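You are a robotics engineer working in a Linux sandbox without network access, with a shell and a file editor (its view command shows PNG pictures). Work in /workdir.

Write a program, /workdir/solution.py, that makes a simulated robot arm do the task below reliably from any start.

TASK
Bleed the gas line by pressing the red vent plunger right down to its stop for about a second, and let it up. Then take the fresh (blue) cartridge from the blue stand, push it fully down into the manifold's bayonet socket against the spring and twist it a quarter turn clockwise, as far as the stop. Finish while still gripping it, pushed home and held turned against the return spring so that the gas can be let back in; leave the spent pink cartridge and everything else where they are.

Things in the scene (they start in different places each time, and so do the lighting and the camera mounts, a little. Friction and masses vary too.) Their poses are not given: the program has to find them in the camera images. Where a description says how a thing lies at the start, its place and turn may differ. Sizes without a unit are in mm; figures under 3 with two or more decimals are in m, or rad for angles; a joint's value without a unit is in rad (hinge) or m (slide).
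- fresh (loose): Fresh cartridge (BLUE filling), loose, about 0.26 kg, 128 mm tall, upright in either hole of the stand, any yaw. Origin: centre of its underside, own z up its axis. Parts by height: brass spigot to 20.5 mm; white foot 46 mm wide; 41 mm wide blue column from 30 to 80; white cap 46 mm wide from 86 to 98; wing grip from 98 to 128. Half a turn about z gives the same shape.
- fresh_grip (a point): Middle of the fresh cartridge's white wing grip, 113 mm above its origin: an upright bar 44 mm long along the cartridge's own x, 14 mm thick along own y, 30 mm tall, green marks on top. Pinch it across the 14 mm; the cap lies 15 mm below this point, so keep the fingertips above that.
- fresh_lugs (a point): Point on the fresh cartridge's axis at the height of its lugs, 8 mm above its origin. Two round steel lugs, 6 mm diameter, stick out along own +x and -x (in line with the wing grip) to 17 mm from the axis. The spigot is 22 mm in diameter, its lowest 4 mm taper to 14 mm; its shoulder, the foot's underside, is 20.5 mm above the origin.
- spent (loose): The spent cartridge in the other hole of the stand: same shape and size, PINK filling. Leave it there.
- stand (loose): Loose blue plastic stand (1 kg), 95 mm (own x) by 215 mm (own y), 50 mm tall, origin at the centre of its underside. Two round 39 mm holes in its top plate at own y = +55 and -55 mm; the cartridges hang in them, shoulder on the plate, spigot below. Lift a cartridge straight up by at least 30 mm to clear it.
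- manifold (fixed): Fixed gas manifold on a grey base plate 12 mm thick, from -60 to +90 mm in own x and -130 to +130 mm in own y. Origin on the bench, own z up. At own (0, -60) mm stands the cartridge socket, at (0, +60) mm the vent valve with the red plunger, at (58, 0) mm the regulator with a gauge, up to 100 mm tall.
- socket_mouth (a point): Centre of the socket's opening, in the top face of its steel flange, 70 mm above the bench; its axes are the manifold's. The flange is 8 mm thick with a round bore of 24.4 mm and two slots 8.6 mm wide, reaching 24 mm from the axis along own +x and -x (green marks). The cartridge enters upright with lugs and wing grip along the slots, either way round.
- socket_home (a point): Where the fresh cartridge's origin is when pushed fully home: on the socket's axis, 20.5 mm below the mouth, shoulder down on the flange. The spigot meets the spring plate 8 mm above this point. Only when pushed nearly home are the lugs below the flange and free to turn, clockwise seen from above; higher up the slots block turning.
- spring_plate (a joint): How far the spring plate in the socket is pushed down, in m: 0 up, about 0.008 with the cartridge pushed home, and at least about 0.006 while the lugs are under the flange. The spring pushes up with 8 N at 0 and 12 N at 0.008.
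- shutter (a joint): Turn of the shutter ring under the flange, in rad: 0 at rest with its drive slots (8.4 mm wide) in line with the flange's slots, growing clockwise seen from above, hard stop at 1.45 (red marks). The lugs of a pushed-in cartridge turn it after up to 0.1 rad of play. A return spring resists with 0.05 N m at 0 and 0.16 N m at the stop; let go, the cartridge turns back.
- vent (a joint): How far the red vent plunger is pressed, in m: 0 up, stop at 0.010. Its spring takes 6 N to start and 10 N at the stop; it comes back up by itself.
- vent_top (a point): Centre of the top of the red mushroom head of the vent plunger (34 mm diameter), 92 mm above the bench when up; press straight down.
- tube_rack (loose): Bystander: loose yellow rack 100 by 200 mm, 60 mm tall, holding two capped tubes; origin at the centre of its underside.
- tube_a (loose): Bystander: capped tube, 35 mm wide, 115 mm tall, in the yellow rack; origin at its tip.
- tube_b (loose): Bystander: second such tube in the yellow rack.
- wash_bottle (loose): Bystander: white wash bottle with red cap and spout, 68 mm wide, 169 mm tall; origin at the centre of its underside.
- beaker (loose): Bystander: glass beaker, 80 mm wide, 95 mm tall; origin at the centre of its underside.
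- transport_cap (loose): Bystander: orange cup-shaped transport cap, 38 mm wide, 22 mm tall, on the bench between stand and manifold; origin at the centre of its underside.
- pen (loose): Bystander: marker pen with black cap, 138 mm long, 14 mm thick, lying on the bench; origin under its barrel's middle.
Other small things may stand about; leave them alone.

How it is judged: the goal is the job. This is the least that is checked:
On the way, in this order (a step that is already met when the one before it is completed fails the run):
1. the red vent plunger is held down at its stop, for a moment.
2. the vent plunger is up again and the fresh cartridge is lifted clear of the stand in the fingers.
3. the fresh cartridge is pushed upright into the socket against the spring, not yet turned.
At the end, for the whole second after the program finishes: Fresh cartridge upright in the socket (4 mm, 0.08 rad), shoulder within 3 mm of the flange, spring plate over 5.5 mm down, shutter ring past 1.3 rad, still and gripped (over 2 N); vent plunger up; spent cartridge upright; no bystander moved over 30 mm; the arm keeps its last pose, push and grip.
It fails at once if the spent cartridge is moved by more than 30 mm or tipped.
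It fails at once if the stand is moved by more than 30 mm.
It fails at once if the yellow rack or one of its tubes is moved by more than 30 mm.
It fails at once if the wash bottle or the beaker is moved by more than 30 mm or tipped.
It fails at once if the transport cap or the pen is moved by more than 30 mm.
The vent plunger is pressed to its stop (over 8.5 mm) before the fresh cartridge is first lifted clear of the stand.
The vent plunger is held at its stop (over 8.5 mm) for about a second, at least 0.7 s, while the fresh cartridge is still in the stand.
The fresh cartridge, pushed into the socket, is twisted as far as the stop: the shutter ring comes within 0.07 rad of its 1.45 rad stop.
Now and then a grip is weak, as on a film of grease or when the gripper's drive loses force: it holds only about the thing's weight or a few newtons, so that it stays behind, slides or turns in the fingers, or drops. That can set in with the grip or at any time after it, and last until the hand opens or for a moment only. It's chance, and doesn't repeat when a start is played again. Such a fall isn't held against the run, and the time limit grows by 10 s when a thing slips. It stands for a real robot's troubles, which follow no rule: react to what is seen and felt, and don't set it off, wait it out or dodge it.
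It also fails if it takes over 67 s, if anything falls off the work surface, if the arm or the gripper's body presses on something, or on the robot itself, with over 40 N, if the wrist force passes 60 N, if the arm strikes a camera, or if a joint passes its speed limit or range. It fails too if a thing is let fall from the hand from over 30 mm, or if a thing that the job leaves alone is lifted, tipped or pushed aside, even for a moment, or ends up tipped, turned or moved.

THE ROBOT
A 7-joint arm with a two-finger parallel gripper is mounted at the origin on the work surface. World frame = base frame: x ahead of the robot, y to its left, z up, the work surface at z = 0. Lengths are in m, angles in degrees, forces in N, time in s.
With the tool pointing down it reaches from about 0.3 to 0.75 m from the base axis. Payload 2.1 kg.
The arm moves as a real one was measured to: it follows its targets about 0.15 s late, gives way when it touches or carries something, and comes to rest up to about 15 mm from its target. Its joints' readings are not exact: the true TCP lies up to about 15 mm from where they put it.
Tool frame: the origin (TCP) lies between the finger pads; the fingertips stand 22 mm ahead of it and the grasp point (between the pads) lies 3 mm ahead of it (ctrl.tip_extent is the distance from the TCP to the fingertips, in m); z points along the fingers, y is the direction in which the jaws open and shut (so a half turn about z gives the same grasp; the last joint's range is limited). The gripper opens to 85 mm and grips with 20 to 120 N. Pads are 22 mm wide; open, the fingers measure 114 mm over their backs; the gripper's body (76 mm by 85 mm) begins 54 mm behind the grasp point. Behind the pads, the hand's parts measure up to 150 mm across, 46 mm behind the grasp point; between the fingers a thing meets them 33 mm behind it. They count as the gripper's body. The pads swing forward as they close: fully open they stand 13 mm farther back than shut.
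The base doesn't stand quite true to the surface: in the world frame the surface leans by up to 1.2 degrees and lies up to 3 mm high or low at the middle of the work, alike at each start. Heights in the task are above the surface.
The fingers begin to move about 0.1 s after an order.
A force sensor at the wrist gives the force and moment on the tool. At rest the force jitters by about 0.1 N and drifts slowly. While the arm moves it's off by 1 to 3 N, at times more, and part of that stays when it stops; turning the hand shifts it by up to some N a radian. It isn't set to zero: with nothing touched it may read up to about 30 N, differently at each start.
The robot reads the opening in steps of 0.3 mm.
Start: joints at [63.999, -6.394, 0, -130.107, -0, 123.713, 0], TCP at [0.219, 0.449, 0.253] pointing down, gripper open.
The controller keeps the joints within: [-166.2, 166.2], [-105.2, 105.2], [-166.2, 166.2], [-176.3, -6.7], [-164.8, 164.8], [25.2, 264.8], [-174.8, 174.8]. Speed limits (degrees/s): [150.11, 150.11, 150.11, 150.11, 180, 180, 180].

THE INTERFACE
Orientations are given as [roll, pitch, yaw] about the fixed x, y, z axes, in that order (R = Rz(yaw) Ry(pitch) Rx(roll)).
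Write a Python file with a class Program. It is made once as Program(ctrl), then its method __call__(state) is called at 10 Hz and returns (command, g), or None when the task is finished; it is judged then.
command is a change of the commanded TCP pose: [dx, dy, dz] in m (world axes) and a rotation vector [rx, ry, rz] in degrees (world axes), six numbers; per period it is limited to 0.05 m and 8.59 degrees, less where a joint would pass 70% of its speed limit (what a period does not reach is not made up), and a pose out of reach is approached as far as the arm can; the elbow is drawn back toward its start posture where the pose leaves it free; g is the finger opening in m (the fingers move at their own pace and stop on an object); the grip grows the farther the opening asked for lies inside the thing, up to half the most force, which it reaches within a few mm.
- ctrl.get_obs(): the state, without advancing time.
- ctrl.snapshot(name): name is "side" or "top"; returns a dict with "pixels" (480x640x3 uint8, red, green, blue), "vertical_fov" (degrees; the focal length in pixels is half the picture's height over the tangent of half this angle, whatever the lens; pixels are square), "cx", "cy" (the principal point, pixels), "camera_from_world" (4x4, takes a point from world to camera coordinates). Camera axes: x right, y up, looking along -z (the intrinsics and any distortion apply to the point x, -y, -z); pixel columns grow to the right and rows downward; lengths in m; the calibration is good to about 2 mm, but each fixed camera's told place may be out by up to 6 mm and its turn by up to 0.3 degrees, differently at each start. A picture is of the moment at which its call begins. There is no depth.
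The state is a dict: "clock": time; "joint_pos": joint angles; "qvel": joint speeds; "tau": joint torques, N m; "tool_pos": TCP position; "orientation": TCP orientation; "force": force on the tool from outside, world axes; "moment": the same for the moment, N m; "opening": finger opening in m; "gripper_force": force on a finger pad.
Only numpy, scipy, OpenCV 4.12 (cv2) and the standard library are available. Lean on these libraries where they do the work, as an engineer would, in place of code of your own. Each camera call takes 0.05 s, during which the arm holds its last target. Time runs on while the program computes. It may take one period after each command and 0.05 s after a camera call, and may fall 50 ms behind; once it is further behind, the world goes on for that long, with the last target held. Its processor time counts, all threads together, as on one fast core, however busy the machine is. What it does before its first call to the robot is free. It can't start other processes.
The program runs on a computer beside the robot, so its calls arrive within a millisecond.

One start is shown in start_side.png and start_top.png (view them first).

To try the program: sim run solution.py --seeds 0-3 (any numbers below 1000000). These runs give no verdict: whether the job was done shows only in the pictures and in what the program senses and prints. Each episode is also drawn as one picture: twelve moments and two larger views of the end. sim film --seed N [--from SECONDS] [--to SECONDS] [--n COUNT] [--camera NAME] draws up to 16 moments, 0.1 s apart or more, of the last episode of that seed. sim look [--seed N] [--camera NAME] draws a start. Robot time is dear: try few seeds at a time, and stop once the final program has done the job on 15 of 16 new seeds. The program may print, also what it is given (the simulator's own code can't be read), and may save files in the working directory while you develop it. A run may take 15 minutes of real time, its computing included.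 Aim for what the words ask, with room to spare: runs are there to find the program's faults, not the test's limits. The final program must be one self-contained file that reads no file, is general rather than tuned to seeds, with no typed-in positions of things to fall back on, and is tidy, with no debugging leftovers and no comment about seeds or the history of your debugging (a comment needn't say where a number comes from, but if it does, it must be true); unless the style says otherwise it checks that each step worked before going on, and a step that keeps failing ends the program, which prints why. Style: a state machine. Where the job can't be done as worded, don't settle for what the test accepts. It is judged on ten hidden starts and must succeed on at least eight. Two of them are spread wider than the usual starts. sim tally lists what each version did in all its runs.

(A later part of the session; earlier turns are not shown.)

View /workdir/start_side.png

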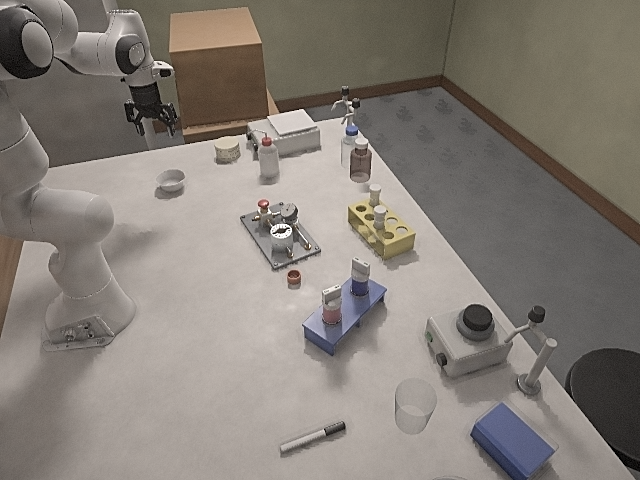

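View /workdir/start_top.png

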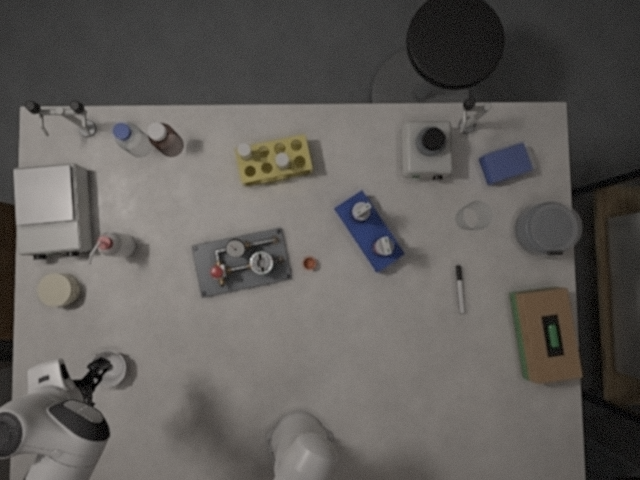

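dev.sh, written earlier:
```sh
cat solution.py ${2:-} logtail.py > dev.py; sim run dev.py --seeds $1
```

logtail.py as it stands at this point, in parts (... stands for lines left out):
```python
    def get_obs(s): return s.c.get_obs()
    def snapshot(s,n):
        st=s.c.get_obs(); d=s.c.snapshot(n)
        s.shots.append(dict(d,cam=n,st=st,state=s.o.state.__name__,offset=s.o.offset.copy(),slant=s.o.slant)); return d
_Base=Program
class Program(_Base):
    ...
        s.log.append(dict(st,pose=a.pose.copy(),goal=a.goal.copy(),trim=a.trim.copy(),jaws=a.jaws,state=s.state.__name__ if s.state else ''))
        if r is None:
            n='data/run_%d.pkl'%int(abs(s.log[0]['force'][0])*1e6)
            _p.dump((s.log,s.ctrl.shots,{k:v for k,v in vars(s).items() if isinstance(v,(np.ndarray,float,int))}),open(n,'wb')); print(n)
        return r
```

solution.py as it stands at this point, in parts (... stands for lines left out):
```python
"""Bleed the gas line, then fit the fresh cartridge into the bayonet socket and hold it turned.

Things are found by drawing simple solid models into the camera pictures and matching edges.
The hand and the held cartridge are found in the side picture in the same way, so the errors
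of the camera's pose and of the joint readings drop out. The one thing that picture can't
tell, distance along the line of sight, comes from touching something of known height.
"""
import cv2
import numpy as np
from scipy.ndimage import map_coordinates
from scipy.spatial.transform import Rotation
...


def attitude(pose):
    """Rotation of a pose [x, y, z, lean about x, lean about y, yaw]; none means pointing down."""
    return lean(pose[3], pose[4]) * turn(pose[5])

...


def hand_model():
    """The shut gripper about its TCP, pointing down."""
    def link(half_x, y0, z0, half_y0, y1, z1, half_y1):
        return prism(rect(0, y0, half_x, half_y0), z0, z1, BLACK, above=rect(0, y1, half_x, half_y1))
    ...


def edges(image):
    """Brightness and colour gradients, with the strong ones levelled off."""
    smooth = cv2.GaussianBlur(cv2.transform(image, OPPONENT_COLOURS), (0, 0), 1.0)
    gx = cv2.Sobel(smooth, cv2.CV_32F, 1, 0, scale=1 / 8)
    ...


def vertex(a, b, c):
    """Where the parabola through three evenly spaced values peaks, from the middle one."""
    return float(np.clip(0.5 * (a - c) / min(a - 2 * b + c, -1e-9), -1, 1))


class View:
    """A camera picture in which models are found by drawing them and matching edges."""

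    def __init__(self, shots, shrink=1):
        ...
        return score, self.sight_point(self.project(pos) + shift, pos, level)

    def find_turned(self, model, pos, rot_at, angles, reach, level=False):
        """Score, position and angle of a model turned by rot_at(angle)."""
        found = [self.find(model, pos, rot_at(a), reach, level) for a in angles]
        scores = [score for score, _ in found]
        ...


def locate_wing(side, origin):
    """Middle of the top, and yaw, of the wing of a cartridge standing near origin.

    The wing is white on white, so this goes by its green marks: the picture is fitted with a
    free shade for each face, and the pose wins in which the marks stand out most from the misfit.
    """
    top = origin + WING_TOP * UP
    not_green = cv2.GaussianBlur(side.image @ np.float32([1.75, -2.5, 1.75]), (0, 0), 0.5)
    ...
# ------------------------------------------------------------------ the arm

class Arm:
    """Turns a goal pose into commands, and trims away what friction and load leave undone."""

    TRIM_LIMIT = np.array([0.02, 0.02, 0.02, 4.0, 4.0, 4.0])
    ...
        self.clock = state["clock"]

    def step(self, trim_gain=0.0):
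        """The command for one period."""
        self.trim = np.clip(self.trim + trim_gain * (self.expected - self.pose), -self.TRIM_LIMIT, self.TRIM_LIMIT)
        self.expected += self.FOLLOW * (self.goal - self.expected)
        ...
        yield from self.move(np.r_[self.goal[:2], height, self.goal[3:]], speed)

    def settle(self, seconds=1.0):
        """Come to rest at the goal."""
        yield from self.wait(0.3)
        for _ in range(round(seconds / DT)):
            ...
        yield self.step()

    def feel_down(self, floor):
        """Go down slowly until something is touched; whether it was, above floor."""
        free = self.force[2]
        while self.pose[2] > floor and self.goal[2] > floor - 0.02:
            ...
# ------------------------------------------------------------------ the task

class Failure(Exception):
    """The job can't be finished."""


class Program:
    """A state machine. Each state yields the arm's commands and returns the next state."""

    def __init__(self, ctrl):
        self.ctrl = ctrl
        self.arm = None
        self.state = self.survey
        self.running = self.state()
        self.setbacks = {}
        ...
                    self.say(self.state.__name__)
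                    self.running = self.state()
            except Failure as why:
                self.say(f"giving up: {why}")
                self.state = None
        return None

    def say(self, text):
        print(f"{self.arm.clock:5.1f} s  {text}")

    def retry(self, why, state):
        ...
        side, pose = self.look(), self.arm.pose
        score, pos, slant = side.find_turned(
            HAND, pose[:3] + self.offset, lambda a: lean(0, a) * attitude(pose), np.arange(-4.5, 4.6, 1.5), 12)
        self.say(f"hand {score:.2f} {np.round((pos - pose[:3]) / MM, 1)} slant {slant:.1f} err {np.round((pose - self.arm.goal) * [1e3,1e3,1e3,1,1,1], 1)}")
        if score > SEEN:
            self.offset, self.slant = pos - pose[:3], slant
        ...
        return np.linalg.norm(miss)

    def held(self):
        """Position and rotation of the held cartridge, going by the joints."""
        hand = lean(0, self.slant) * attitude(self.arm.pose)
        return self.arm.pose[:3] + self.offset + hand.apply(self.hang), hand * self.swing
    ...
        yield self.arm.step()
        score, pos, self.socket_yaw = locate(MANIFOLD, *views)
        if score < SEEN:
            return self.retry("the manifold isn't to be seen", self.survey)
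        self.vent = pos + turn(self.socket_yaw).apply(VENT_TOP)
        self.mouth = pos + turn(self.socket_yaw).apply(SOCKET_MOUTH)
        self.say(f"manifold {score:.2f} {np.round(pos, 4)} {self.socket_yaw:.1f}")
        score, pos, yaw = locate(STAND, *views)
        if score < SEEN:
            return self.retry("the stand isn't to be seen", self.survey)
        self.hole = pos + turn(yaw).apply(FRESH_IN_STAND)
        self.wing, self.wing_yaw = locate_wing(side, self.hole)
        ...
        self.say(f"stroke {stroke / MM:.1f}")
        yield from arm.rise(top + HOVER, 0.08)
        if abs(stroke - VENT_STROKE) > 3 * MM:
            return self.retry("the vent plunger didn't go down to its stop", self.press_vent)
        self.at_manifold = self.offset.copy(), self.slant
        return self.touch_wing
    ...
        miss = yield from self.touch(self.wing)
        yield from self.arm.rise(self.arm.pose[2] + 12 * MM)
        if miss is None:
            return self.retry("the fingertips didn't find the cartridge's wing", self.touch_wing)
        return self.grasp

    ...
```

```bash
cd /workdir; cat > solution.py <<'E'
"""Bleed the gas line, then fit the fresh cartridge into the bayonet socket and hold it turned.

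Things are found by drawing simple solid models into the camera pictures and matching edges.
The hand and the held cartridge are found in the side picture in the same way, so the errors
of the camera's pose and of the joint readings drop out. The one thing that picture can't
tell, distance along the line of sight, comes from touching something of known height.

Places of things are kept as the side camera has them; poses of the arm as its joints do.
"""
from typing import NamedTuple

import cv2
import numpy as np
from scipy.ndimage import map_coordinates
from scipy.spatial.transform import Rotation

cv2.setNumThreads(1)

MM = 1e-3
DT = 0.1
UP = np.array([0.0, 0.0, 1.0])

# Geometry (m, degrees), in each thing's own frame.
VENT_TOP = np.array([0, 60, 92]) * MM
VENT_STROKE = 10 * MM
SOCKET_MOUTH = np.array([0, -60, 70]) * MM
HOME_DEPTH = 20.5 * MM
SPRING_DEPTH = 12.5 * MM
STOP_ANGLE = np.degrees(1.45)
FRESH_IN_STAND = np.array([0, 55, 29.5]) * MM
COLUMN_MIDDLE = 55 * MM
CAP_TOP = 98 * MM
WING_TOP = 128 * MM
WING_THICKNESS = 14 * MM
WRIST_TOP = 337 * MM        # the dark disc on top of the wrist, above the TCP

# Motion (m, degrees, s).
TRAVEL_HEIGHT = 0.28
TRAVEL_SPEED = 0.45
CARRY_SPEED = 0.33
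FEEL_SPEED = 0.018
TURN_SPEED = 65.0
HOVER = 22 * MM
CAP_CLEARANCE = 4 * MM
JAWS_APART = 42 * MM
VENT_HOLD = 0.7             # the arm's lag keeps the plunger down some tenths longer

# Force (N, N m).
TOUCH_FORCE = 3.5
VENT_FORCE = 14.0
HOME_FORCE = 20.0
STOP_MOMENT = 0.25          # over what it takes to turn the shutter
JAM_MOMENT = 0.9
FIRM_GRIP = 25.0

SEEN = 0.35                 # least edge agreement (1 is perfect) at which a thing counts as seen
SLIPPED = 5 * MM            # a held cartridge seen this far from its place has slipped
MAX_TRIES = 4


def turn(yaw):
    return Rotation.from_euler("z", yaw, degrees=True)


def lean(about_x, about_y):
    return Rotation.from_rotvec([about_x, about_y, 0], degrees=True)


def lean_of(axis):
    return np.degrees([np.arctan2(-axis[1], axis[2]), np.arctan2(axis[0], axis[2])])


def attitude(pose):
    """Rotation of a pose [x, y, z, lean about x, lean about y, yaw]; none means pointing down."""
    return lean(pose[3], pose[4]) * turn(pose[5])


def bearing(vector):
    return np.degrees(np.arctan2(vector[1], vector[0]))


def nearest(angle, to, period):
    return angle + period * np.round((to - angle) / period)


# ------------------------------------------------------------------ models
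# Written in mm, with colours relative to the bench's.

WHITE, BLACK, STEEL = (1.05, 1.05, 1.05), (0.15, 0.15, 0.15), (0.7, 0.7, 0.7)
RED, BLUE, PINK = (0.95, 0.35, 0.35), (0.27, 0.27, 0.5), (0.9, 0.6, 0.62)


class Model(NamedTuple):
    solids: list            # convex: (outline below, outline on top, colour of sides, colour of top)
    ground: float = 1.0     # the grey it is drawn on


def prism(below, z0, z1, side, top=None, above=None):
    above = below if above is None else above
    return (np.c_[below, np.full(len(below), z0)] * MM,
            np.c_[above, np.full(len(above), z1)] * MM, side, top or side)


def circle(x, y, r):
    a = np.linspace(0, 2 * np.pi, 24, endpoint=False)
    return np.c_[x + r * np.cos(a), y + r * np.sin(a)]


def rect(x, y, half_x, half_y):
    return np.array([x, y]) + np.array([[-1, -1], [1, -1], [1, 1], [-1, 1]]) * [half_x, half_y]


def placed(solids, pos, rot):
    m = rot.as_matrix().T
    return [(a @ m + pos, b @ m + pos, side, top) for a, b, side, top in solids]


def cartridge_solids(filling, white, cap_top):
    return [prism(circle(0, 0, 23), 20.5, 28.5, (white,) * 3),
            prism(circle(0, 0, 22), 28.5, 32, BLACK),
            prism(circle(0, 0, 19), 32, 80, filling),
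            prism(circle(0, 0, 21), 80, 86, (white,) * 3),
            prism(circle(0, 0, 23), 86, 98, (white,) * 3, (cap_top,) * 3)]


def stand_solids():
    solids = [prism(rect(0, 0, 47.5, 107.5), 44, 50, (0.22, 0.27, 0.5), (0.35, 0.43, 0.8))]
    solids += placed(cartridge_solids(BLUE, 0.9, 1.0), FRESH_IN_STAND, turn(0))
    return solids + placed(cartridge_solids(PINK, 0.9, 1.0), FRESH_IN_STAND * [1, -1, 1], turn(0))


def socket_solids():
    """About the socket's mouth."""
    return [prism(circle(0, 0, 31), -58, 0, (0.6, 0.6, 0.6), (0.95, 0.95, 0.95)),
            prism(rect(0, 0, 24, 4.3), 0, 0.1, (0.25, 0.25, 0.25)),
            prism(circle(0, 0, 12.2), 0.1, 0.2, (0.5, 0.5, 0.5))]


def manifold_solids():
    solids = [prism(rect(15, 0, 75, 130), 0, 12, (0.42, 0.42, 0.43), (0.55, 0.56, 0.57)),
              prism(rect(0, 60, 16, 16), 12, 56, STEEL),
              prism(circle(0, 60, 17), 85, 89, RED),
              prism(circle(0, 60, 17), 89, 92, RED, above=circle(0, 60, 11))]
    solids += [prism(circle(x, y, 5.5), 12, 15, BLACK) for x in (-50, 80) for y in (-120, 120)]
    solids += placed(socket_solids(), SOCKET_MOUTH, turn(0))
    gauge = [prism(circle(0, 0, 23), -16, 0, BLACK, WHITE)]
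    return solids + placed(gauge, np.array([50, 0, 86]) * MM, lean(0, -35))


def hand_solids():
    """The shut gripper about its TCP, pointing down."""
    def link(half_x, y0, z0, half_y0, y1, z1, half_y1):
        return prism(rect(0, y0, half_x, half_y0), z0, z1, BLACK, above=rect(0, y1, half_x, half_y1))

    solids = [link(11, 0, -22, 9, 0, 16, 15), link(15, 0, 58, 18, 0, 86, 40),
              prism(circle(0, 0, 37), 86, 161, BLACK), prism(circle(0, 0, 43), 161, 176, (0.95, 0.95, 0.95))]
    for s in (-1, 1):
        solids += [link(8, s * 11, 19, 4, s * 20, 28, 9), link(13, s * 9, 25, 5, s * 13, 75, 5),
                   link(12, s * 26, 25, 5, s * 53, 65, 7), link(8, s * 48, 64, 3, s * 32, 88, 3)]
    return solids


MANIFOLD = Model(manifold_solids())
SOCKET = Model(socket_solids(), 0.55)
STAND = Model(stand_solids())
FRESH = Model(cartridge_solids(BLUE, 0.72, 0.6), 0.6)
HAND = Model(hand_solids())
WRIST_DISC = Model([prism(circle(0, 0, 32), 0, 1, (0.35, 0.35, 0.35))])
# The top of the wing, with one colour channel for its marks and another for its sides.
WING_FACES = Model([prism(rect(0, 0, 22, 7), -7, 0, (0, 0, 1), (0, 0, 0)),
                    prism(rect(-13, 0, 5, 2), 0, 0.2, (0, 1, 0)), prism(rect(13, 0, 5, 2), 0, 0.2, (0, 1, 0))])


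# ------------------------------------------------------------------ vision

OPPONENT_COLOURS = np.array([[1 / 3, 1 / 3, 1 / 3], [1, -1, 0], [-0.5, -0.5, 1]], np.float32)


def edges(image):
    """Brightness and colour gradients, with the strong ones levelled off."""
    smooth = cv2.GaussianBlur(cv2.transform(image, OPPONENT_COLOURS), (0, 0), 1.0)
    gx = cv2.Sobel(smooth, cv2.CV_32F, 1, 0, scale=1 / 8)
    gy = cv2.Sobel(smooth, cv2.CV_32F, 0, 1, scale=1 / 8)
    size = np.sqrt(cv2.transform(gx * gx + gy * gy, np.ones((3, 3), np.float32)) + 0.08 ** 2)
    return gx / size, gy / size


def vertex(a, b, c):
    """Where the parabola through three evenly spaced values peaks, from the middle one."""
    return float(np.clip(0.5 * (a - c) / min(a - 2 * b + c, -1e-9), -1, 1))


class View:
    """A camera picture in which models are found by drawing them and matching edges."""

    def __init__(self, shots, shrink=1):
        shot = shots[0]
        image = np.mean([s["pixels"] for s in shots], 0, dtype=np.float32)
        h, w = image.shape[:2]
        bench = np.median(image[h // 3:-h // 6:4, w // 4:-w // 3:4], (0, 1))
        self.image = cv2.resize(image / bench, (w // shrink, h // shrink), interpolation=cv2.INTER_AREA)
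        self.gx, self.gy = edges(self.image)
        self.focal = h / 2 / np.tan(np.radians(shot["vertical_fov"]) / 2) / shrink
        self.centre = (np.array([shot["cx"], shot["cy"]]) + 0.5) / shrink - 0.5
        pose = np.asarray(shot["camera_from_world"])
        self.rot = np.diag([1, -1, -1]) @ pose[:3, :3]
        self.eye = -pose[:3, :3].T @ pose[:3, 3]

    def project(self, points):
        p = (points - self.eye) @ self.rot.T
        return self.centre + self.focal * p[..., :2] / p[..., 2:]

    def sight_point(self, pixel, near, normal=None):
        """The point seen at a pixel in the plane through near; without a normal, the closest."""
        ray = np.r_[(pixel - self.centre) / self.focal, 1] @ self.rot
        normal = ray if normal is None else normal
        return self.eye + ray * ((near - self.eye) @ normal) / (ray @ normal)

    def draw(self, model, pos, rot, fine=4):
        """A drawing of the model, and the pixel of the drawing's corner."""
        solids = sorted(placed(model.solids, pos, rot), key=lambda solid: solid[0][:, 2].mean())
        outlines = [self.project(np.vstack(solid[:2])) for solid in solids]
        every = np.vstack(outlines)
        corner = np.floor(every.min(0)).astype(int) - 4
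        w, h = np.ceil(every.max(0)).astype(int) + 5 - corner
        canvas = np.full((h * fine, w * fine, 3), round(200 * model.ground), np.uint8)
        for outline, (_, _, side, top) in zip(outlines, solids):
            points = np.round(((outline - corner + 0.5) * fine - 0.5) * 16).astype(np.int32)
            for face, colour in ((points, side), (points[len(points) // 2:], top)):
                cv2.fillConvexPoly(canvas, cv2.convexHull(face), [200 * c for c in colour], shift=4)
        small = cv2.resize(canvas, (int(w), int(h)), interpolation=cv2.INTER_AREA)
        return small.astype(np.float32) / 200, corner

    def match(self, model, pos, rot, reach, normal=None):
        """Score and position of the model's best match within reach pixels of pos."""
        drawing, corner = self.draw(model, pos, rot)
        tx, ty = edges(drawing)
        size = (drawing.shape[1] + 2 * reach, drawing.shape[0] + 2 * reach)
        crop = np.float32([[1, 0, reach - corner[0]], [0, 1, reach - corner[1]]])
        score = sum(cv2.matchTemplate(cv2.warpAffine(g, crop, size, flags=cv2.INTER_NEAREST), t, cv2.TM_CCORR)
                    for g, t in ((self.gx, tx), (self.gy, ty))) / float((tx * tx + ty * ty).sum())
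        inner = score[1:-1, 1:-1]
        v, u = np.add(np.unravel_index(inner.argmax(), inner.shape), 1)
        shift = np.array([u + vertex(*score[v, u - 1:u + 2]), v + vertex(*score[v - 1:v + 2, u])]) - reach
        return float(score[v, u]), self.sight_point(self.project(pos) + shift, pos, normal)

    def find(self, model, pos, rot, reach, normal=None):
        """As match, then drawn once more where it was found."""
        return self.match(model, self.match(model, pos, rot, reach, normal)[1], rot, 2, normal)

    def find_turned(self, model, pos, rot_at, angles, reach, normal=None):
        """Score, position and angle of a model turned by rot_at(angle)."""
        found = [self.match(model, pos, rot_at(a), reach, normal) for a in angles]
        scores = [score for score, _ in found]
        i = int(np.argmax(scores))
        index = i + (vertex(*scores[i - 1:i + 2]) if 0 < i < len(angles) - 1 else 0)
        angle = float(np.interp(index, range(len(angles)), angles))
        return *self.match(model, found[i][1], rot_at(angle), 2, normal), angle


class Sighting(NamedTuple):
    score: float
    pos: np.ndarray
    yaw: float
    to_top: np.ndarray      # where the top camera has the thing, less where the side camera does

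    def point(self, own):
        return self.pos + turn(self.yaw).apply(own)


def locate(model, coarse, top, side):
    """Find a thing that stands anywhere on the bench, turned any way."""
    middle = coarse.sight_point(coarse.centre, np.zeros(3), UP)
    _, rough, rough_yaw = coarse.find_turned(model, middle, turn, np.arange(0, 180, 7.5), 90, UP)
    sightings = []
    for start in (rough_yaw, rough_yaw + 180):
        _, from_top, yaw = top.find_turned(model, rough, turn, start + np.arange(-9, 10, 3), 18, UP)
        top_score, from_top, yaw = top.find_turned(model, from_top, turn, yaw + np.arange(-1, 1.1), 2, UP)
        side_score, pos = side.find(model, from_top, turn(yaw), 14)
        sightings.append(Sighting((top_score + side_score) / 2, pos, yaw, from_top - pos))
    return max(sightings, key=lambda sighting: sighting.score)


def locate_wing(side, origin):
    """Middle of the top, and yaw, of the wing of a cartridge standing near origin.

    The wing is white on white, so this goes by its green marks: the picture is fitted with a
    free shade for each face, and the pose wins in which the marks stand out most from the misfit.
    """
    top = origin + WING_TOP * UP
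    not_green = cv2.GaussianBlur(side.image @ np.float32([1.75, -2.5, 1.75]), (0, 0), 0.5)
    shifts = np.mgrid[-3:3.1:1 / 3, -3:3.1:1 / 3].reshape(2, -1)
    fits = []
    for yaw in range(0, 180, 4):
        drawing, corner = side.draw(WING_FACES, top, turn(yaw))
        drawing = cv2.GaussianBlur(drawing, (0, 0), 0.5)
        v, u = np.nonzero(drawing[..., 0] < 0.1)
        outside, marks, sides = drawing[v, u].T
        faces = np.c_[marks - outside, sides - outside, outside, np.ones(len(v))]
        seen = map_coordinates(not_green, [v[:, None] + corner[1] + shifts[1],
                                           u[:, None] + corner[0] + shifts[0]], order=1)
        solve = np.linalg.pinv(faces)
        shades = solve @ seen
        misfit = np.mean((seen - faces @ shades) ** 2, 0) + 0.02 ** 2
        score = -shades[0] / np.sqrt(misfit * (solve[0] ** 2).sum() + 1e-12)
        fits.append((score.max(), shifts[:, score.argmax()], yaw))
    _, shift, yaw = max(fits, key=lambda fit: fit[0])
    return side.sight_point(side.project(top) + shift, top, UP), yaw


# ------------------------------------------------------------------ the arm

class Arm:
    """Turns a goal pose into commands, and trims away what friction and load leave undone."""

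    TRIM_LIMIT = np.array([0.02, 0.02, 0.02, 4.0, 4.0, 4.0])
    TOLERANCE = np.array([1.2 * MM, 1.2 * MM, 2.5 * MM, 0.6, 0.6, 1.0])
    FOLLOW = 0.42           # share of the way to its target that the arm covers in a period

    def __init__(self, state):
        self.goal = np.zeros(6)
        self.read(state)
        self.goal = self.pose.copy()
        self.sent = self.pose.copy()
        self.expected = self.pose.copy()
        self.trim = np.zeros(6)
        self.jaws = state["opening"]
        self.tare()

    def read(self, state):
        rot = Rotation.from_euler("xyz", state["orientation"], degrees=True) * lean(180, 0)
        tilt = lean_of(rot.apply(UP))
        yaw = (lean(*tilt).inv() * rot).as_rotvec(degrees=True)[2]
        self.pose = np.r_[state["tool_pos"], tilt, nearest(yaw, self.goal[5], 360)]
        self.wrench = np.r_[state["force"], state["moment"]]
        self.opening = state["opening"]
        self.grip = state["gripper_force"]
        self.clock = state["clock"]

    def tare(self):
        self.unloaded = self.wrench

    @property
    def load(self):
        """Force and moment on the tool since the last tare."""
        return self.wrench - self.unloaded

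    def step(self, trim_gain=0.0):
        """The command for one period."""
        self.trim = np.clip(self.trim + trim_gain * (self.expected - self.pose), -self.TRIM_LIMIT, self.TRIM_LIMIT)
        self.expected += self.FOLLOW * (self.goal - self.expected)
        target = self.goal + self.trim
        rotation = (attitude(target) * attitude(self.sent).inv()).as_rotvec(degrees=True)
        command = np.r_[target[:3] - self.sent[:3], rotation]
        self.sent = target
        return command, self.jaws

    def wait(self, seconds):
        for _ in range(round(seconds / DT)):
            yield self.step()

    def move(self, goal, speed=TRAVEL_SPEED, unless=lambda: False):
        start = self.goal.copy()
        change = np.asarray(goal) - start
        distance = np.linalg.norm(change[:3])
        seconds = max(1.5 * distance / speed, 2.5 * np.sqrt(distance), 1.5 * np.abs(change[3:]).max() / TURN_SPEED)
        steps = max(int(np.ceil(seconds / DT)), 1)
        for a in np.arange(1, steps + 1) / steps:
            if unless():
                return
            self.goal = start + change * a * a * (3 - 2 * a)
            yield self.step()

    def rise(self, height, speed=TRAVEL_SPEED, unless=lambda: False):
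        yield from self.move(np.r_[self.goal[:2], height, self.goal[3:]], speed, unless)

    def travel(self, goal, height, speed=TRAVEL_SPEED, unless=lambda: False):
        """Up to height, across, and down to the goal."""
        yield from self.rise(height, speed, unless)
        yield from self.move(np.r_[goal[:2], height, goal[3:]], speed, unless)
        yield from self.move(goal, speed, unless)

    def settle(self):
        """Come to rest at the goal."""
        yield from self.wait(0.3)
        for _ in range(7):
            if np.all(np.abs(self.goal - self.pose) < self.TOLERANCE):
                break
            yield self.step(0.35)
        yield self.step()

    def feel_down(self, floor):
        """Go down slowly until something is touched; whether it was, above floor."""
        self.tare()
        while self.load[2] < TOUCH_FORCE:
            if self.pose[2] < floor or self.goal[2] < floor - 0.02:
                return False
            self.goal[2] -= FEEL_SPEED * DT
            yield self.step(np.array([0.35, 0.35, 0, 0.25, 0.25, 0.25]))
        return True

    def push(self, force, slack):
        """One period's work toward a downward force, giving way to side forces over slack."""
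        self.goal[2] -= np.clip((force - self.load[2]) * 0.25 * MM, -FEEL_SPEED * DT, FEEL_SPEED * DT)
        sideways = self.load[:2] - np.clip(self.load[:2], -slack, slack)
        self.goal[:2] += np.clip(sideways * 0.2 * MM, -MM, MM)
        return self.step()

    def close(self):
        """Shut the jaws and wait until they have stopped."""
        self.jaws = 0.0
        yield from self.wait(0.5)
        for _ in range(8):
            before = self.opening
            yield self.step()
            if abs(self.opening - before) < 0.5 * MM:
                break


# ------------------------------------------------------------------ the task

class Failure(Exception):
    """The job can't be finished."""


class Program:
    """A state machine. Each state yields the arm's commands and returns the next state.

    survey > press_vent > touch_wing > grasp > lift > carry > align > insert > twist > hold
    A grip that fails at the stand leads to put_back > find_wing > grasp; one that fails in the
    socket to untwist > regrip > insert; a blocked insertion back to align.
    """

    def __init__(self, ctrl):
        self.ctrl = ctrl
        self.arm = None
        self.state = self.survey
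        self.running = self.state()
        self.setbacks = {}
        self.offset = np.zeros(3)   # where the side camera has the TCP, less where the joints do
        self.slant = np.zeros(2)    # the same for the hand's lean
        self.hang = np.zeros(3)     # the held cartridge's origin in the hand's frame
        self.swing = 0.0            # and its turn about the line between the pads

    def __call__(self, state):
        self.arm = self.arm or Arm(state)
        self.arm.read(state)
        while self.state:
            try:
                return next(self.running)
            except StopIteration as end:
                self.state = end.value
                if self.state:
                    self.say(self.state.__name__)
                    self.running = self.state()
            except Failure as why:
                self.say(f"giving up: {why}")
                self.state = None
        return None

    def say(self, text):
        print(f"{self.arm.clock:5.1f} s  {text}")

    def retry(self, why, state):
        self.setbacks[why] = self.setbacks.get(why, 0) + 1
        if self.setbacks[why] >= MAX_TRIES:
            raise Failure(why)
        self.say(why)
        return state

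    # -------------------------------------------------------------- the hand

    def look(self, camera="side"):
        self.arm.read(self.ctrl.get_obs())
        return View([self.ctrl.snapshot(camera)])

    def hand_goal(self, tcp, yaw, tilt=(0, 0)):
        """The arm's pose that puts the TCP where the side camera has the point tcp."""
        return np.r_[tcp - self.offset, tilt - self.slant, yaw]

    def hand_rotation(self, pose):
        return lean(*self.slant) * attitude(pose)

    def fit_hand(self, side, pose, normal=None):
        """Correct offset and slant by a picture of the shut hand; whether it was seen."""
        score, pos, slant = side.find_turned(
            HAND, pose[:3] + self.offset, lambda a: lean(self.slant[0], a) * attitude(pose),
            np.arange(-4.5, 4.6, 1.5), 12, normal)
        self.say(f"hand {score:.2f} {np.round((pos - pose[:3]) / MM, 1)} slant {slant:.1f}")  # DEBUG
        if score > SEEN:
            self.offset, self.slant[1] = pos - pose[:3], slant
        return score > SEEN

    def fit_wrist(self, top, pose, to_top):
        """Correct the slant about x, which the side camera can't see, by the top of the wrist."""
        tcp, hand = pose[:3] + self.offset + to_top, self.hand_rotation(pose)
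        score, disc = top.find(WRIST_DISC, tcp + hand.apply(WRIST_TOP * UP), hand, 16, UP)
        self.say(f"wrist {score:.2f} {np.round(lean_of(disc - tcp) - pose[3:5], 1)}")  # DEBUG
        if score > 2 * SEEN:
            self.slant[0] = np.clip(lean_of(disc - tcp)[0] - pose[3], -4, 4)

    def touch(self, point, thing):
        """Put the shut fingertips down on a point of a thing, learning offset and slant there."""
        arm = self.arm
        tcp = point + self.ctrl.tip_extent * UP
        facing = bearing(tcp - self.eye)
        arm.jaws = 0.0
        above = self.hand_goal(tcp + 1.5 * HOVER * UP, facing)
        if np.linalg.norm(above[:2] - arm.goal[:2]) > 0.04:
            yield from arm.travel(above, TRAVEL_HEIGHT)
        else:
            yield from arm.move(above)
        yield from arm.wait(0.4)
        if not self.fit_hand(self.look(), arm.pose):
            return False
        yield from arm.move(self.hand_goal(tcp + HOVER * UP, facing))
        yield from arm.settle()
        top, side, pose = self.look("top"), self.look(), arm.pose
        for _ in range(3):
            if not (yield from arm.feel_down(tcp[2] - self.offset[2] - HOVER)):
                return False
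            self.offset[2] = tcp[2] - arm.pose[2]
            self.fit_hand(side, pose, UP)
            self.fit_wrist(top, pose, thing.to_top)
            self.fit_hand(side, pose, UP)
            miss = np.linalg.norm(arm.pose[:2] + self.offset[:2] - tcp[:2])
            self.say(f"touch miss {np.round((arm.pose[:2] + self.offset[:2] - tcp[:2]) / MM, 1)}")  # DEBUG
            if miss < 6 * MM:
                return True
            yield from arm.rise(arm.pose[2] + 12 * MM)
            yield from arm.move(self.hand_goal(tcp + 12 * MM * UP, facing))
            yield from arm.settle()
        return False

    # -------------------------------------------------------------- the held cartridge

    def grip_pose(self, origin, yaw):
        """The arm's pose for pinching the wing of a cartridge that stands at origin."""
        return self.hand_goal(origin + (CAP_TOP + CAP_CLEARANCE + self.ctrl.tip_extent) * UP, yaw)

    def take_hold(self, origin):
        """Shut the jaws on a cartridge that stands at origin; they centre it between them."""
        yield from self.arm.close()
        pose = self.arm.pose
        self.hang = self.hand_rotation(pose).inv().apply(origin - pose[:3] - self.offset) * [1, 0, 1]
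        self.swing = 0.0

    def grip_is_firm(self):
        return self.arm.grip > FIRM_GRIP and abs(self.arm.opening - WING_THICKNESS) < 3 * MM

    def hand_is_empty(self):
        return self.arm.opening < WING_THICKNESS / 2

    def held(self):
        """Position and rotation of the held cartridge, going by the joints."""
        hand = self.hand_rotation(self.arm.pose)
        return self.arm.pose[:3] + self.offset + hand.apply(self.hang), hand * lean(0, self.swing)

    def cartridge_goal(self, origin, yaw):
        """The arm's pose that holds the cartridge upright at origin."""
        hand = turn(yaw) * lean(0, -self.swing)
        return self.hand_goal(origin - hand.apply(self.hang), yaw, lean_of(hand.apply(UP)))

    def sight_cartridge(self, side):
        """How far the held cartridge is seen from where the joints put it, or None if unseen."""
        pos, rot = self.held()
        score, seen = side.find(FRESH, pos, rot, 16)
        self.say(f"cartridge {score:.2f} {np.round((seen - pos) / MM, 1)} grip {self.arm.grip:.0f} {self.arm.opening / MM:.1f}")  # DEBUG
        return seen - pos if score > SEEN else None

    def fit_slip(self, side):
        """Work out from a picture how far the cartridge has slid and swung between the pads."""
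        hand, tcp = self.hand_rotation(self.arm.pose), self.arm.pose[:3] + self.offset
        for _ in range(3):
            pos, rot = self.held()
            column = side.find(FRESH, pos, rot, 16)[1] + rot.apply(COLUMN_MIDDLE * UP)
            column = hand.inv().apply(side.sight_point(side.project(column), tcp, hand.apply([0, 1, 0])) - tcp)
            self.swing = np.clip(lean_of(-self.ctrl.tip_extent / 2 * UP - column)[1], -20, 20)
            self.hang = column - lean(0, self.swing).apply(COLUMN_MIDDLE * UP)
        self.say(f"the cartridge has slipped: hang {np.round(self.hang / MM, 1)} swing {self.swing:.1f}")

    def depth(self):
        return self.mouth[2] - self.held()[0][2]

    def is_home(self):
        """Whether the cartridge is both felt and seen to be down on the flange."""
        home = self.mouth - HOME_DEPTH * UP
        score, seen = self.look().find(FRESH, home, turn(0), 12)
        self.say(f"home? {score:.2f} {np.round((seen - home) / MM, 1)} depth {self.depth() / MM:.1f} load {np.round(self.arm.load, 2)}")  # DEBUG
        return (score > SEEN and np.linalg.norm(seen - home) < 6 * MM
                and self.depth() > SPRING_DEPTH and self.arm.load[2] > 0.7 * HOME_FORCE)

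    def turn_cartridge(self, angle):
        """Add to the goal a turn about the cartridge's own axis."""
        yaw = self.arm.goal[5]
        self.arm.goal += self.cartridge_goal(self.mouth, yaw + angle) - self.cartridge_goal(self.mouth, yaw)

    # -------------------------------------------------------------- states

    def survey(self):
        top_shots = [self.ctrl.snapshot("top") for _ in range(2)]
        side = View([self.ctrl.snapshot("side") for _ in range(2)])
        yield self.arm.step()
        views = View(top_shots, shrink=2), View(top_shots), side
        self.manifold, self.stand = locate(MANIFOLD, *views), locate(STAND, *views)
        if self.manifold.score < SEEN:
            return self.retry("the manifold isn't to be seen", self.survey)
        if self.stand.score < SEEN:
            return self.retry("the stand isn't to be seen", self.survey)
        self.eye = side.eye
        self.mouth = side.find(SOCKET, self.manifold.point(SOCKET_MOUTH), turn(self.manifold.yaw), 2, UP)[1]
        self.wing, self.wing_yaw = locate_wing(side, self.stand.point(FRESH_IN_STAND))
        # The last joint's angle is the base's bearing less the hand's yaw: leave it room to twist.
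        self.slot_yaw = nearest(self.manifold.yaw, bearing(self.mouth) + STOP_ANGLE / 2, 180)
        self.say(f"manifold {self.manifold.score:.2f} {np.round(self.mouth, 3)} {self.slot_yaw:.1f} {np.round((self.mouth - self.manifold.point(SOCKET_MOUTH)) / MM, 1)} stand {self.stand.score:.2f} {np.round(self.wing, 3)} {self.wing_yaw}")  # DEBUG
        return self.press_vent

    def press_vent(self):
        arm = self.arm
        if not (yield from self.touch(self.manifold.point(VENT_TOP), self.manifold)):
            yield from arm.rise(arm.pose[2] + 2 * HOVER)
            return self.retry("the fingertips didn't find the vent plunger", self.press_vent)
        top = arm.pose[2]
        while arm.load[2] < VENT_FORCE and arm.goal[2] > top - 0.045:
            arm.goal[2] -= FEEL_SPEED * DT
            yield arm.step()
        yield from arm.wait(VENT_HOLD)
        stroke, force = top - arm.pose[2], arm.load[2]
        self.say(f"vent pressed {stroke / MM:.1f} mm with {force:.0f} N")
        yield from arm.rise(top + HOVER, 0.08)
        if force < VENT_FORCE - 1 or abs(stroke - VENT_STROKE) > 3 * MM:
            return self.retry("the vent plunger didn't go down to its stop", self.press_vent)
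        self.errors_at_manifold = self.offset.copy(), self.slant.copy()
        return self.touch_wing

    def touch_wing(self):
        touched = yield from self.touch(self.wing, self.stand)
        yield from self.arm.rise(self.arm.pose[2] + (12 * MM if touched else 2 * HOVER))
        if not touched:
            return self.retry("the fingertips didn't find the cartridge's wing", self.touch_wing)
        return self.grasp

    def grasp(self):
        arm = self.arm
        origin = self.wing - WING_TOP * UP
        self.grasp_pose = self.grip_pose(origin, nearest(self.wing_yaw, bearing(origin) + 55, 180))
        grip_height = self.grasp_pose[2]
        arm.jaws = JAWS_APART
        yield from arm.move(np.r_[self.grasp_pose[:2], grip_height + 38 * MM, self.grasp_pose[3:]])
        yield from arm.rise(grip_height + 30 * MM)
        yield from arm.settle()
        if (yield from arm.feel_down(grip_height + 4 * MM)):
            return self.retry("a finger met something on its way down the wing", self.find_wing)
        arm.goal[2] = grip_height
        yield from arm.wait(0.2)
        yield from self.take_hold(origin)
        if not self.grip_is_firm():
            return self.retry("the jaws didn't get a firm hold of the wing", self.find_wing)
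        return self.lift

    def lift(self):
        arm = self.arm
        yield from arm.rise(arm.goal[2] + 45 * MM, 0.08, unless=lambda: not self.grip_is_firm())
        yield from arm.wait(0.2)
        error = self.sight_cartridge(self.look())
        if not self.grip_is_firm() or error is None or np.linalg.norm(error) > SLIPPED:
            return self.retry("the cartridge slipped as it was lifted", self.put_back)
        return self.carry

    def put_back(self):
        if not self.hand_is_empty():
            yield from self.arm.feel_down(self.grasp_pose[2] + 2 * MM)
        return self.find_wing

    def find_wing(self):
        arm = self.arm
        arm.jaws = JAWS_APART
        yield from arm.wait(0.4)
        yield from arm.rise(self.grasp_pose[2] + 0.09)
        yield from arm.wait(0.3)
        side = self.look()
        score, origin = side.find(FRESH, self.stand.point(FRESH_IN_STAND), turn(0), 6, UP)
        self.say(f"in stand {score:.2f} {np.round((origin - self.stand.point(FRESH_IN_STAND)) / MM, 1)}")  # DEBUG
        if score < SEEN:
            raise Failure("the cartridge no longer stands in the stand")
        self.wing, self.wing_yaw = locate_wing(side, origin)
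        return self.grasp

    def carry(self):
        arm = self.arm
        height = self.grasp_pose[2] + WING_TOP + 30 * MM
        self.offset, self.slant = (error.copy() for error in self.errors_at_manifold)
        above = self.cartridge_goal(self.mouth + 40 * MM * UP, self.slot_yaw)
        yield from arm.travel(above, height, CARRY_SPEED, unless=self.hand_is_empty)
        yield from arm.wait(0.3)
        return self.align

    def align(self):
        arm = self.arm
        for height in (14 * MM, 10 * MM):
            side = self.look()
            error = self.sight_cartridge(side)
            if self.hand_is_empty():
                raise Failure("the cartridge has fallen from the hand")
            if error is None:
                yield from arm.wait(0.3)
                return self.retry("the held cartridge isn't to be seen", self.align)
            if np.linalg.norm(error) > SLIPPED:
                self.fit_slip(side)
            else:
                self.offset += error
            yield from arm.move(self.cartridge_goal(self.mouth + height * UP, self.slot_yaw))
            yield from arm.settle()
        return self.insert

    def insert(self):
        arm = self.arm
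        yield from arm.feel_down(arm.pose[2] + self.depth())
        self.say(f"entry at {np.round((self.held()[0] - self.mouth) / MM, 1)}")  # DEBUG
        return self.push_home

    def push_home(self):
        arm = self.arm
        wiggle = iter(7 * np.diff(np.sin(np.linspace(0, 2 * np.pi, 17))))
        wiggling = False
        for _ in range(60):
            # Stalled before the spring: the lugs may be on the flange, so turn a little each way.
            wiggling = wiggling or arm.load[2] > 0.5 * HOME_FORCE and self.depth() < SPRING_DEPTH - 4 * MM
            angle = next(wiggle, 0) if wiggling else 0
            if not angle and arm.load[2] > 0.9 * HOME_FORCE or self.depth() > HOME_DEPTH + 0.03:
                break
            self.turn_cartridge(angle)
            yield arm.push(0.55 * HOME_FORCE if angle else HOME_FORCE, 2.0)
        if self.hand_is_empty():
            raise Failure("the cartridge has fallen from the hand")
        if not self.is_home():
            return self.retry("the cartridge didn't go into the socket", self.back_off)
        if not self.grip_is_firm():
            return self.retry("the grip went weak in the socket", self.regrip)
        return self.twist

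    def back_off(self):
        """Stopped by the flange, the cartridge's height is known, so the picture gives its place."""
        arm = self.arm
        side = self.look()
        pos, rot = self.held()
        score, seen = side.find(FRESH, np.r_[pos[:2], self.mouth[2] - 2 * MM], rot, 12, UP)
        self.say(f"blocked {score:.2f} {np.round((seen - pos) / MM, 1)} at {np.round((seen - self.mouth) / MM, 1)}")  # DEBUG
        if score > SEEN and self.depth() < SPRING_DEPTH:
            self.offset += seen - pos
        yield from arm.rise(arm.pose[2] + max(self.depth(), 0) + 20 * MM, 0.08)
        yield from arm.move(self.cartridge_goal(self.mouth + 20 * MM * UP, self.slot_yaw))
        yield from arm.wait(0.3)
        return self.align

    def twist(self):
        arm = self.arm
        drag = None
        while True:
            asked = self.slot_yaw - arm.goal[5]
            if drag is None and self.slot_yaw - arm.pose[5] > STOP_ANGLE - 12:
                drag = arm.load[5]
            if not self.grip_is_firm():
                return self.retry("the grip went weak during the twist", self.untwist)
            if drag is not None and arm.load[5] > drag + STOP_MOMENT:
                return self.hold
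            if arm.load[5] > JAM_MOMENT or asked > STOP_ANGLE + 25:
                return self.retry("the cartridge didn't turn to the stop", self.untwist)
            self.turn_cartridge(-2.0 if asked < 10 else -4.5 if asked < STOP_ANGLE - 4 else -0.9)
            yield arm.push(HOME_FORCE, 4.0)

    def hold(self):
        arm = self.arm
        for _ in range(5):
            yield arm.push(HOME_FORCE, 8.0)
        yield from arm.wait(0.3)
        turned = self.slot_yaw - arm.pose[5]
        if not (self.is_home() and self.grip_is_firm() and turned > STOP_ANGLE - 2):
            return self.retry("the cartridge isn't held home against the stop", self.untwist)
        self.say(f"done: turned {turned:.0f} degrees, held with {arm.load[2]:.0f} N and {arm.load[5]:.2f} N m")
        return None

    def untwist(self):
        arm = self.arm
        while arm.goal[5] < self.slot_yaw - 0.1:
            self.turn_cartridge(min(self.slot_yaw - arm.goal[5], 5.0))
            yield arm.push(0.7 * HOME_FORCE, 4.0)
        yield from arm.wait(0.3)
        return self.regrip

    def regrip(self):
        """Let the cartridge stand on the socket's spring and pinch it afresh."""
        arm = self.arm
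        origin = self.mouth - SPRING_DEPTH * UP
        for _ in range(25):
            if arm.load[2] < 4:
                break
            arm.goal[2] += FEEL_SPEED * DT
            yield arm.step()
        arm.jaws = 2 * WING_THICKNESS
        yield from arm.wait(0.4)
        yield from arm.move(self.grip_pose(origin, self.slot_yaw))
        yield from arm.settle()
        yield from self.take_hold(origin)
        if not self.grip_is_firm():
            return self.retry("the jaws didn't get a firm hold in the socket", self.regrip)
        return self.push_home
E
sed -i 's/slant=s.o.slant)/slant=s.o.slant.copy(),hang=s.o.hang.copy())/; s/(np.ndarray,float,int))}/(np.ndarray,float,int))}|dict(manifold=tuple(s.manifold),stand=tuple(s.stand))/' logtail.py; sh dev.sh 1-4
```

```text
seed 1: ran (44.04 s, 0.69 s of it while the program computed)
  peaks (forces smoothed over 0.04 s; joint_speed as a share of its limit): {'wrist_N': 21.15, 'joint_speed': 0.34}
  printed:
      0.3 s  manifold 0.76 [ 0.584 -0.362  0.065] 18.0 [-0.   0.7 -0. ] stand 0.62 [0.596 0.309 0.152] 8
      0.3 s  press_vent
      5.5 s  hand 0.71 [ 0.8 -0.9 -0.4] slant -0.5
      8.0 s  hand 0.78 [  3.8   8.7 -12.1] slant 0.0
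      8.0 s  wrist 0.79 [ 1.5 -0.5]
      8.0 s  hand 0.84 [  4.1  10.9 -12.1] slant -0.1
      8.0 s  touch miss [ 1.1 13.1]
     11.0 s  hand 0.84 [  4.1  10.6 -11.8] slant -0.2
     11.0 s  wrist 0.80 [ 1.9 -0.5]
     11.0 s  hand 0.84 [  4.   11.2 -11.8] slant -0.0
     11.0 s  touch miss [-2.9  1.6]
     12.8 s  vent pressed 10.0 mm with 16 N
     13.8 s  touch_wing
     17.8 s  hand 0.77 [ -2.1  12.8 -11.5] slant 0.3
     20.9 s  hand 0.79 [ -2.   13.2 -12. ] slant 0.4
     20.9 s  wrist 0.87 [2.1 0.9]
     20.9 s  hand 0.79 [ -1.8  13.6 -12. ] slant 0.3
     20.9 s  touch miss [-0.1  0.7]
     21.3 s  grasp
     26.8 s  lift
     27.9 s  cartridge 1.02 [0.4 0.1 0.3] grip 60 12.9
     27.9 s  carry
     32.9 s  align
     32.9 s  cartridge 0.82 [ 5.  -0.1  1.7] grip 60 12.9
     32.9 s  the cartridge has slipped: hang [   5.6    0.  -125.6] swing -2.8
     34.5 s  cartridge 0.74 [-0.5  0.1 -0.1] grip 60 12.9
     35.5 s  insert
     36.3 s  entry at [ 0.5 -0.4 -1. ]
     36.3 s  push_home
     38.5 s  home? 0.77 [1.7 0.6 0.9] depth 21.0 load [-1.69  2.37 18.    0.8   0.72 -0.02]
     38.5 s  twist
     41.9 s  hold
     42.7 s  home? 0.78 [ 2.1 -0.3  0.5] depth 21.3 load [-3.75  2.62 19.53  0.22  1.07  0.7 ]
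     42.7 s  done: turned 91 degrees, held with 20 N and 0.70 N m
    data/run_692061.pkl
seed 2: ran (41.84 s, 0.79 s of it while the program computed)
  peaks (forces smoothed over 0.04 s; joint_speed as a share of its limit): {'wrist_N': 19.95, 'joint_speed': 0.43}
  printed:
      0.3 s  manifold 0.77 [0.577 0.181 0.072] -16.6 [ 1.6  0.7 -0. ] stand 0.62 [ 0.664 -0.087  0.16 ] 104
      0.3 s  press_vent
      4.7 s  hand 0.76 [-5.2  2.7  2.1] slant 1.2
      7.0 s  hand 0.78 [-2.5 12.5 -4.4] slant 1.4
      7.0 s  wrist 0.92 [1.3 0.9]
      7.0 s  hand 0.80 [-2.2 14.5 -4.4] slant 1.4
      7.0 s  touch miss [ 1.4 11. ]
      9.9 s  hand 0.79 [-2.3 14.4 -4.3] slant 1.4
      9.9 s  wrist 0.91 [1.6 0.9]
      9.9 s  hand 0.80 [-2.3 14.8 -4.3] slant 1.4
      9.9 s  touch miss [-1.7 -0.5]
     11.7 s  vent pressed 10.0 mm with 15 N
     12.7 s  touch_wing
     16.4 s  hand 0.77 [ 4.3 13.7 -2. ] slant -0.8
     19.8 s  hand 0.81 [ 4.8 15.5 -3.4] slant -0.4
     19.8 s  wrist 0.95 [ 1.6 -0. ]
     19.8 s  hand 0.81 [ 4.7 15.6 -3.4] slant -0.2
     19.8 s  touch miss [1.5 1.7]
     20.2 s  grasp
     24.8 s  lift
     25.9 s  cartridge 0.83 [-0.5  0.4  0.1] grip 59 12.9
     25.9 s  carry
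     30.6 s  align
     30.6 s  cartridge 0.93 [3. 0. 1.] grip 59 12.9
     32.3 s  cartridge 0.80 [-0.2  0.2  0.2] grip 59 12.9
     33.4 s  insert
     34.1 s  entry at [-1.4 -0.3 -1. ]
     34.1 s  push_home
     36.2 s  home? 0.84 [-0.3  1.4  1.6] depth 19.3 load [-3.1  -0.41 18.68 -0.2   1.24 -0.  ]
     36.2 s  twist
     39.7 s  hold
     40.5 s  home? 0.77 [-0.9  1.5  1.5] depth 19.4 load [-2.71 -0.72 22.12 -0.65  0.76  0.71]
     40.5 s  done: turned 91 degrees, held with 22 N and 0.71 N m
    data/run_192994.pkl
seed 3: ran (39.77 s, 0.72 s of it while the program computed)
  peaks (forces smoothed over 0.04 s; joint_speed as a share of its limit): {'wrist_N': 20.56, 'joint_speed': 0.35}
  printed:
      0.3 s  manifold 0.70 [ 0.452 -0.263  0.072] 3.5 [1.5 1.8 0. ] stand 0.63 [0.551 0.098 0.157] 152
      0.3 s  press_vent
      5.1 s  hand 0.66 [-0.6  0.4  0.2] slant 1.2
      7.6 s  hand 0.66 [ 0.4  4.7 -4.7] slant 0.8
      7.6 s  wrist 0.90 [0.6 0.3]
      7.6 s  hand 0.68 [ 0.3  5.5 -4.7] slant 1.0
      7.6 s  touch miss [1.1 5. ]
      9.3 s  vent pressed 10.0 mm with 19 N
     10.2 s  touch_wing
     13.6 s  hand 0.83 [-3.   5.5 -5.9] slant 1.5
     16.6 s  hand 0.80 [-2.2  5.1 -6.4] slant 0.9
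     16.6 s  wrist 0.89 [1.1 0.8]
     16.6 s  hand 0.81 [-2.2  6.  -6.4] slant 0.9
     16.6 s  touch miss [2.1 0.4]
     17.0 s  grasp
     22.6 s  lift
     23.7 s  cartridge 0.76 [-0.2  0.4  0.4] grip 60 12.9
     23.7 s  carry
     29.2 s  align
     29.2 s  cartridge 0.72 [2.7 2.1 2.1] grip 60 12.9
     30.5 s  cartridge 0.63 [1.6 0.1 0.4] grip 60 12.9
     31.6 s  insert
     32.4 s  entry at [-0.7 -0.4 -0.2]
     32.4 s  push_home
     34.2 s  home? 0.74 [-1.1  0.5  0.2] depth 16.9 load [-3.72  1.48 18.28  0.54  1.32  0.02]
     34.2 s  twist
     37.6 s  hold
     38.4 s  home? 0.69 [-1.5  0.3 -0.1] depth 17.0 load [-3.41  1.99 19.91  0.83  0.95  0.75]
     38.4 s  done: turned 92 degrees, held with 20 N and 0.75 N m
    data/run_2304707.pkl
seed 4: ran (62.18 s, 0.78 s of it while the program computed)
  peaks (forces smoothed over 0.04 s; joint_speed as a share of its limit): {'wrist_N': 17.51, 'joint_speed': 0.55}
  printed:
      0.3 s  manifold 0.64 [0.522 0.241 0.071] -17.2 [-0.6 -4.  -0. ] stand 0.66 [ 0.535 -0.378  0.158] 104
      0.3 s  press_vent
      4.5 s  hand 0.71 [-12.6   1.3  -1.3] slant 1.4
      7.0 s  hand 0.71 [-10.6  10.4  -6.7] slant 1.4
      7.0 s  wrist 0.95 [2.1 1. ]
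      7.0 s  hand 0.74 [-10.4  13.8  -6.7] slant 1.3
      7.0 s  touch miss [ 3.1 12.9]
      9.8 s  hand 0.74 [-10.4  13.6  -6.6] slant 1.3
      9.8 s  wrist 0.93 [2.6 1. ]
      9.8 s  hand 0.74 [-10.5  14.4  -6.6] slant 1.5
      9.8 s  touch miss [-2.  -0.5]
     11.8 s  vent pressed 10.1 mm with 16 N
     12.9 s  touch_wing
     17.5 s  hand 0.71 [ 0.9 10.  -6.1] slant 0.4
     20.7 s  hand 0.72 [ 2.8 11.  -7. ] slant -0.5
     20.7 s  wrist 0.92 [ 1.4 -0.5]
     20.7 s  hand 0.71 [ 2.6  9.1 -7. ] slant -0.5
     20.7 s  touch miss [ 1.9 -1. ]
     21.1 s  grasp
     26.0 s  lift
     27.1 s  cartridge 0.54 [-0.5  0.  -0.1] grip 60 12.9
     27.1 s  carry
     31.8 s  align
     31.8 s  cartridge 0.91 [ 1.4 -0.6 -0.5] grip 60 12.9
     32.7 s  cartridge 0.82 [-1.  -0.2 -0.5] grip 60 12.9
     34.0 s  insert
     34.7 s  entry at [-0.   0.2 -0.5]
     34.7 s  push_home
     37.7 s  home? 0.81 [ 5.8  9.1 13.4] depth 1.9 load [-1.59 -1.37 18.85 -0.67  0.64 -0.03]
     37.7 s  the cartridge didn't go into the socket
     37.7 s  back_off
     37.8 s  blocked 0.81 [ 0.9  0.8 -0.1] at [ 5.3  2.7 -2. ]
     39.0 s  align
     39.0 s  cartridge 0.82 [ 0.8 -0.5 -0.4] grip 60 12.9
     40.4 s  cartridge 0.84 [-2.   0.3  0. ] grip 60 12.9
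     41.7 s  insert
     42.5 s  entry at [ 2.1  1.2 -1.2]
     42.5 s  push_home
     45.2 s  home? 0.80 [ 8.3  9.  13.8] depth 2.4 load [-2.46 -1.02 18.71 -0.57  0.76 -0.03]
     45.2 s  the cartridge didn't go into the socket
     45.2 s  back_off
     45.3 s  blocked 0.81 [1.9 0.2 0.4] at [ 7.6  3.  -2. ]
     46.6 s  align
     46.6 s  cartridge 0.85 [ 0.1 -0.4 -0.5] grip 60 12.9
     48.0 s  cartridge 0.85 [-2.   0.2 -0.1] grip 60 12.9
     49.3 s  insert
     50.1 s  entry at [ 0.9  1.  -1.4]
     50.1 s  push_home
     53.0 s  home? 0.80 [ 9.1  8.7 13.6] depth 2.6 load [-2.17 -0.88 18.6  -0.49  0.74 -0.03]
     53.0 s  the cartridge didn't go into the socket
     53.0 s  back_off
     53.1 s  blocked 0.80 [1.8 0.1 0.6] at [ 8.3  2.3 -2. ]
     54.5 s  align
     54.5 s  cartridge 0.88 [-0.3 -0.2 -0.3] grip 60 12.9
     55.9 s  cartridge 0.85 [-1.2 -0.  -0.3] grip 60 12.9
     57.2 s  insert
     58.0 s  entry at [ 1.2  0.8 -1.1]
     58.0 s  push_home
     60.8 s  home? 0.81 [ 8.   8.4 13. ] depth 2.6 load [-2.09 -0.42 18.66 -0.43  0.77 -0.02]
     60.8 s  giving up: the cartridge didn't go into the socket
    data/run_5795457.pkl
seed 1 drawn, picture: /workdir/pics/film_9_1.png
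seed 2 drawn, picture: /workdir/pics/film_9_2.png
seed 3 drawn, picture: /workdir/pics/film_9_3.png
seed 4 drawn, picture: /workdir/pics/film_9_4.png
4 run
```

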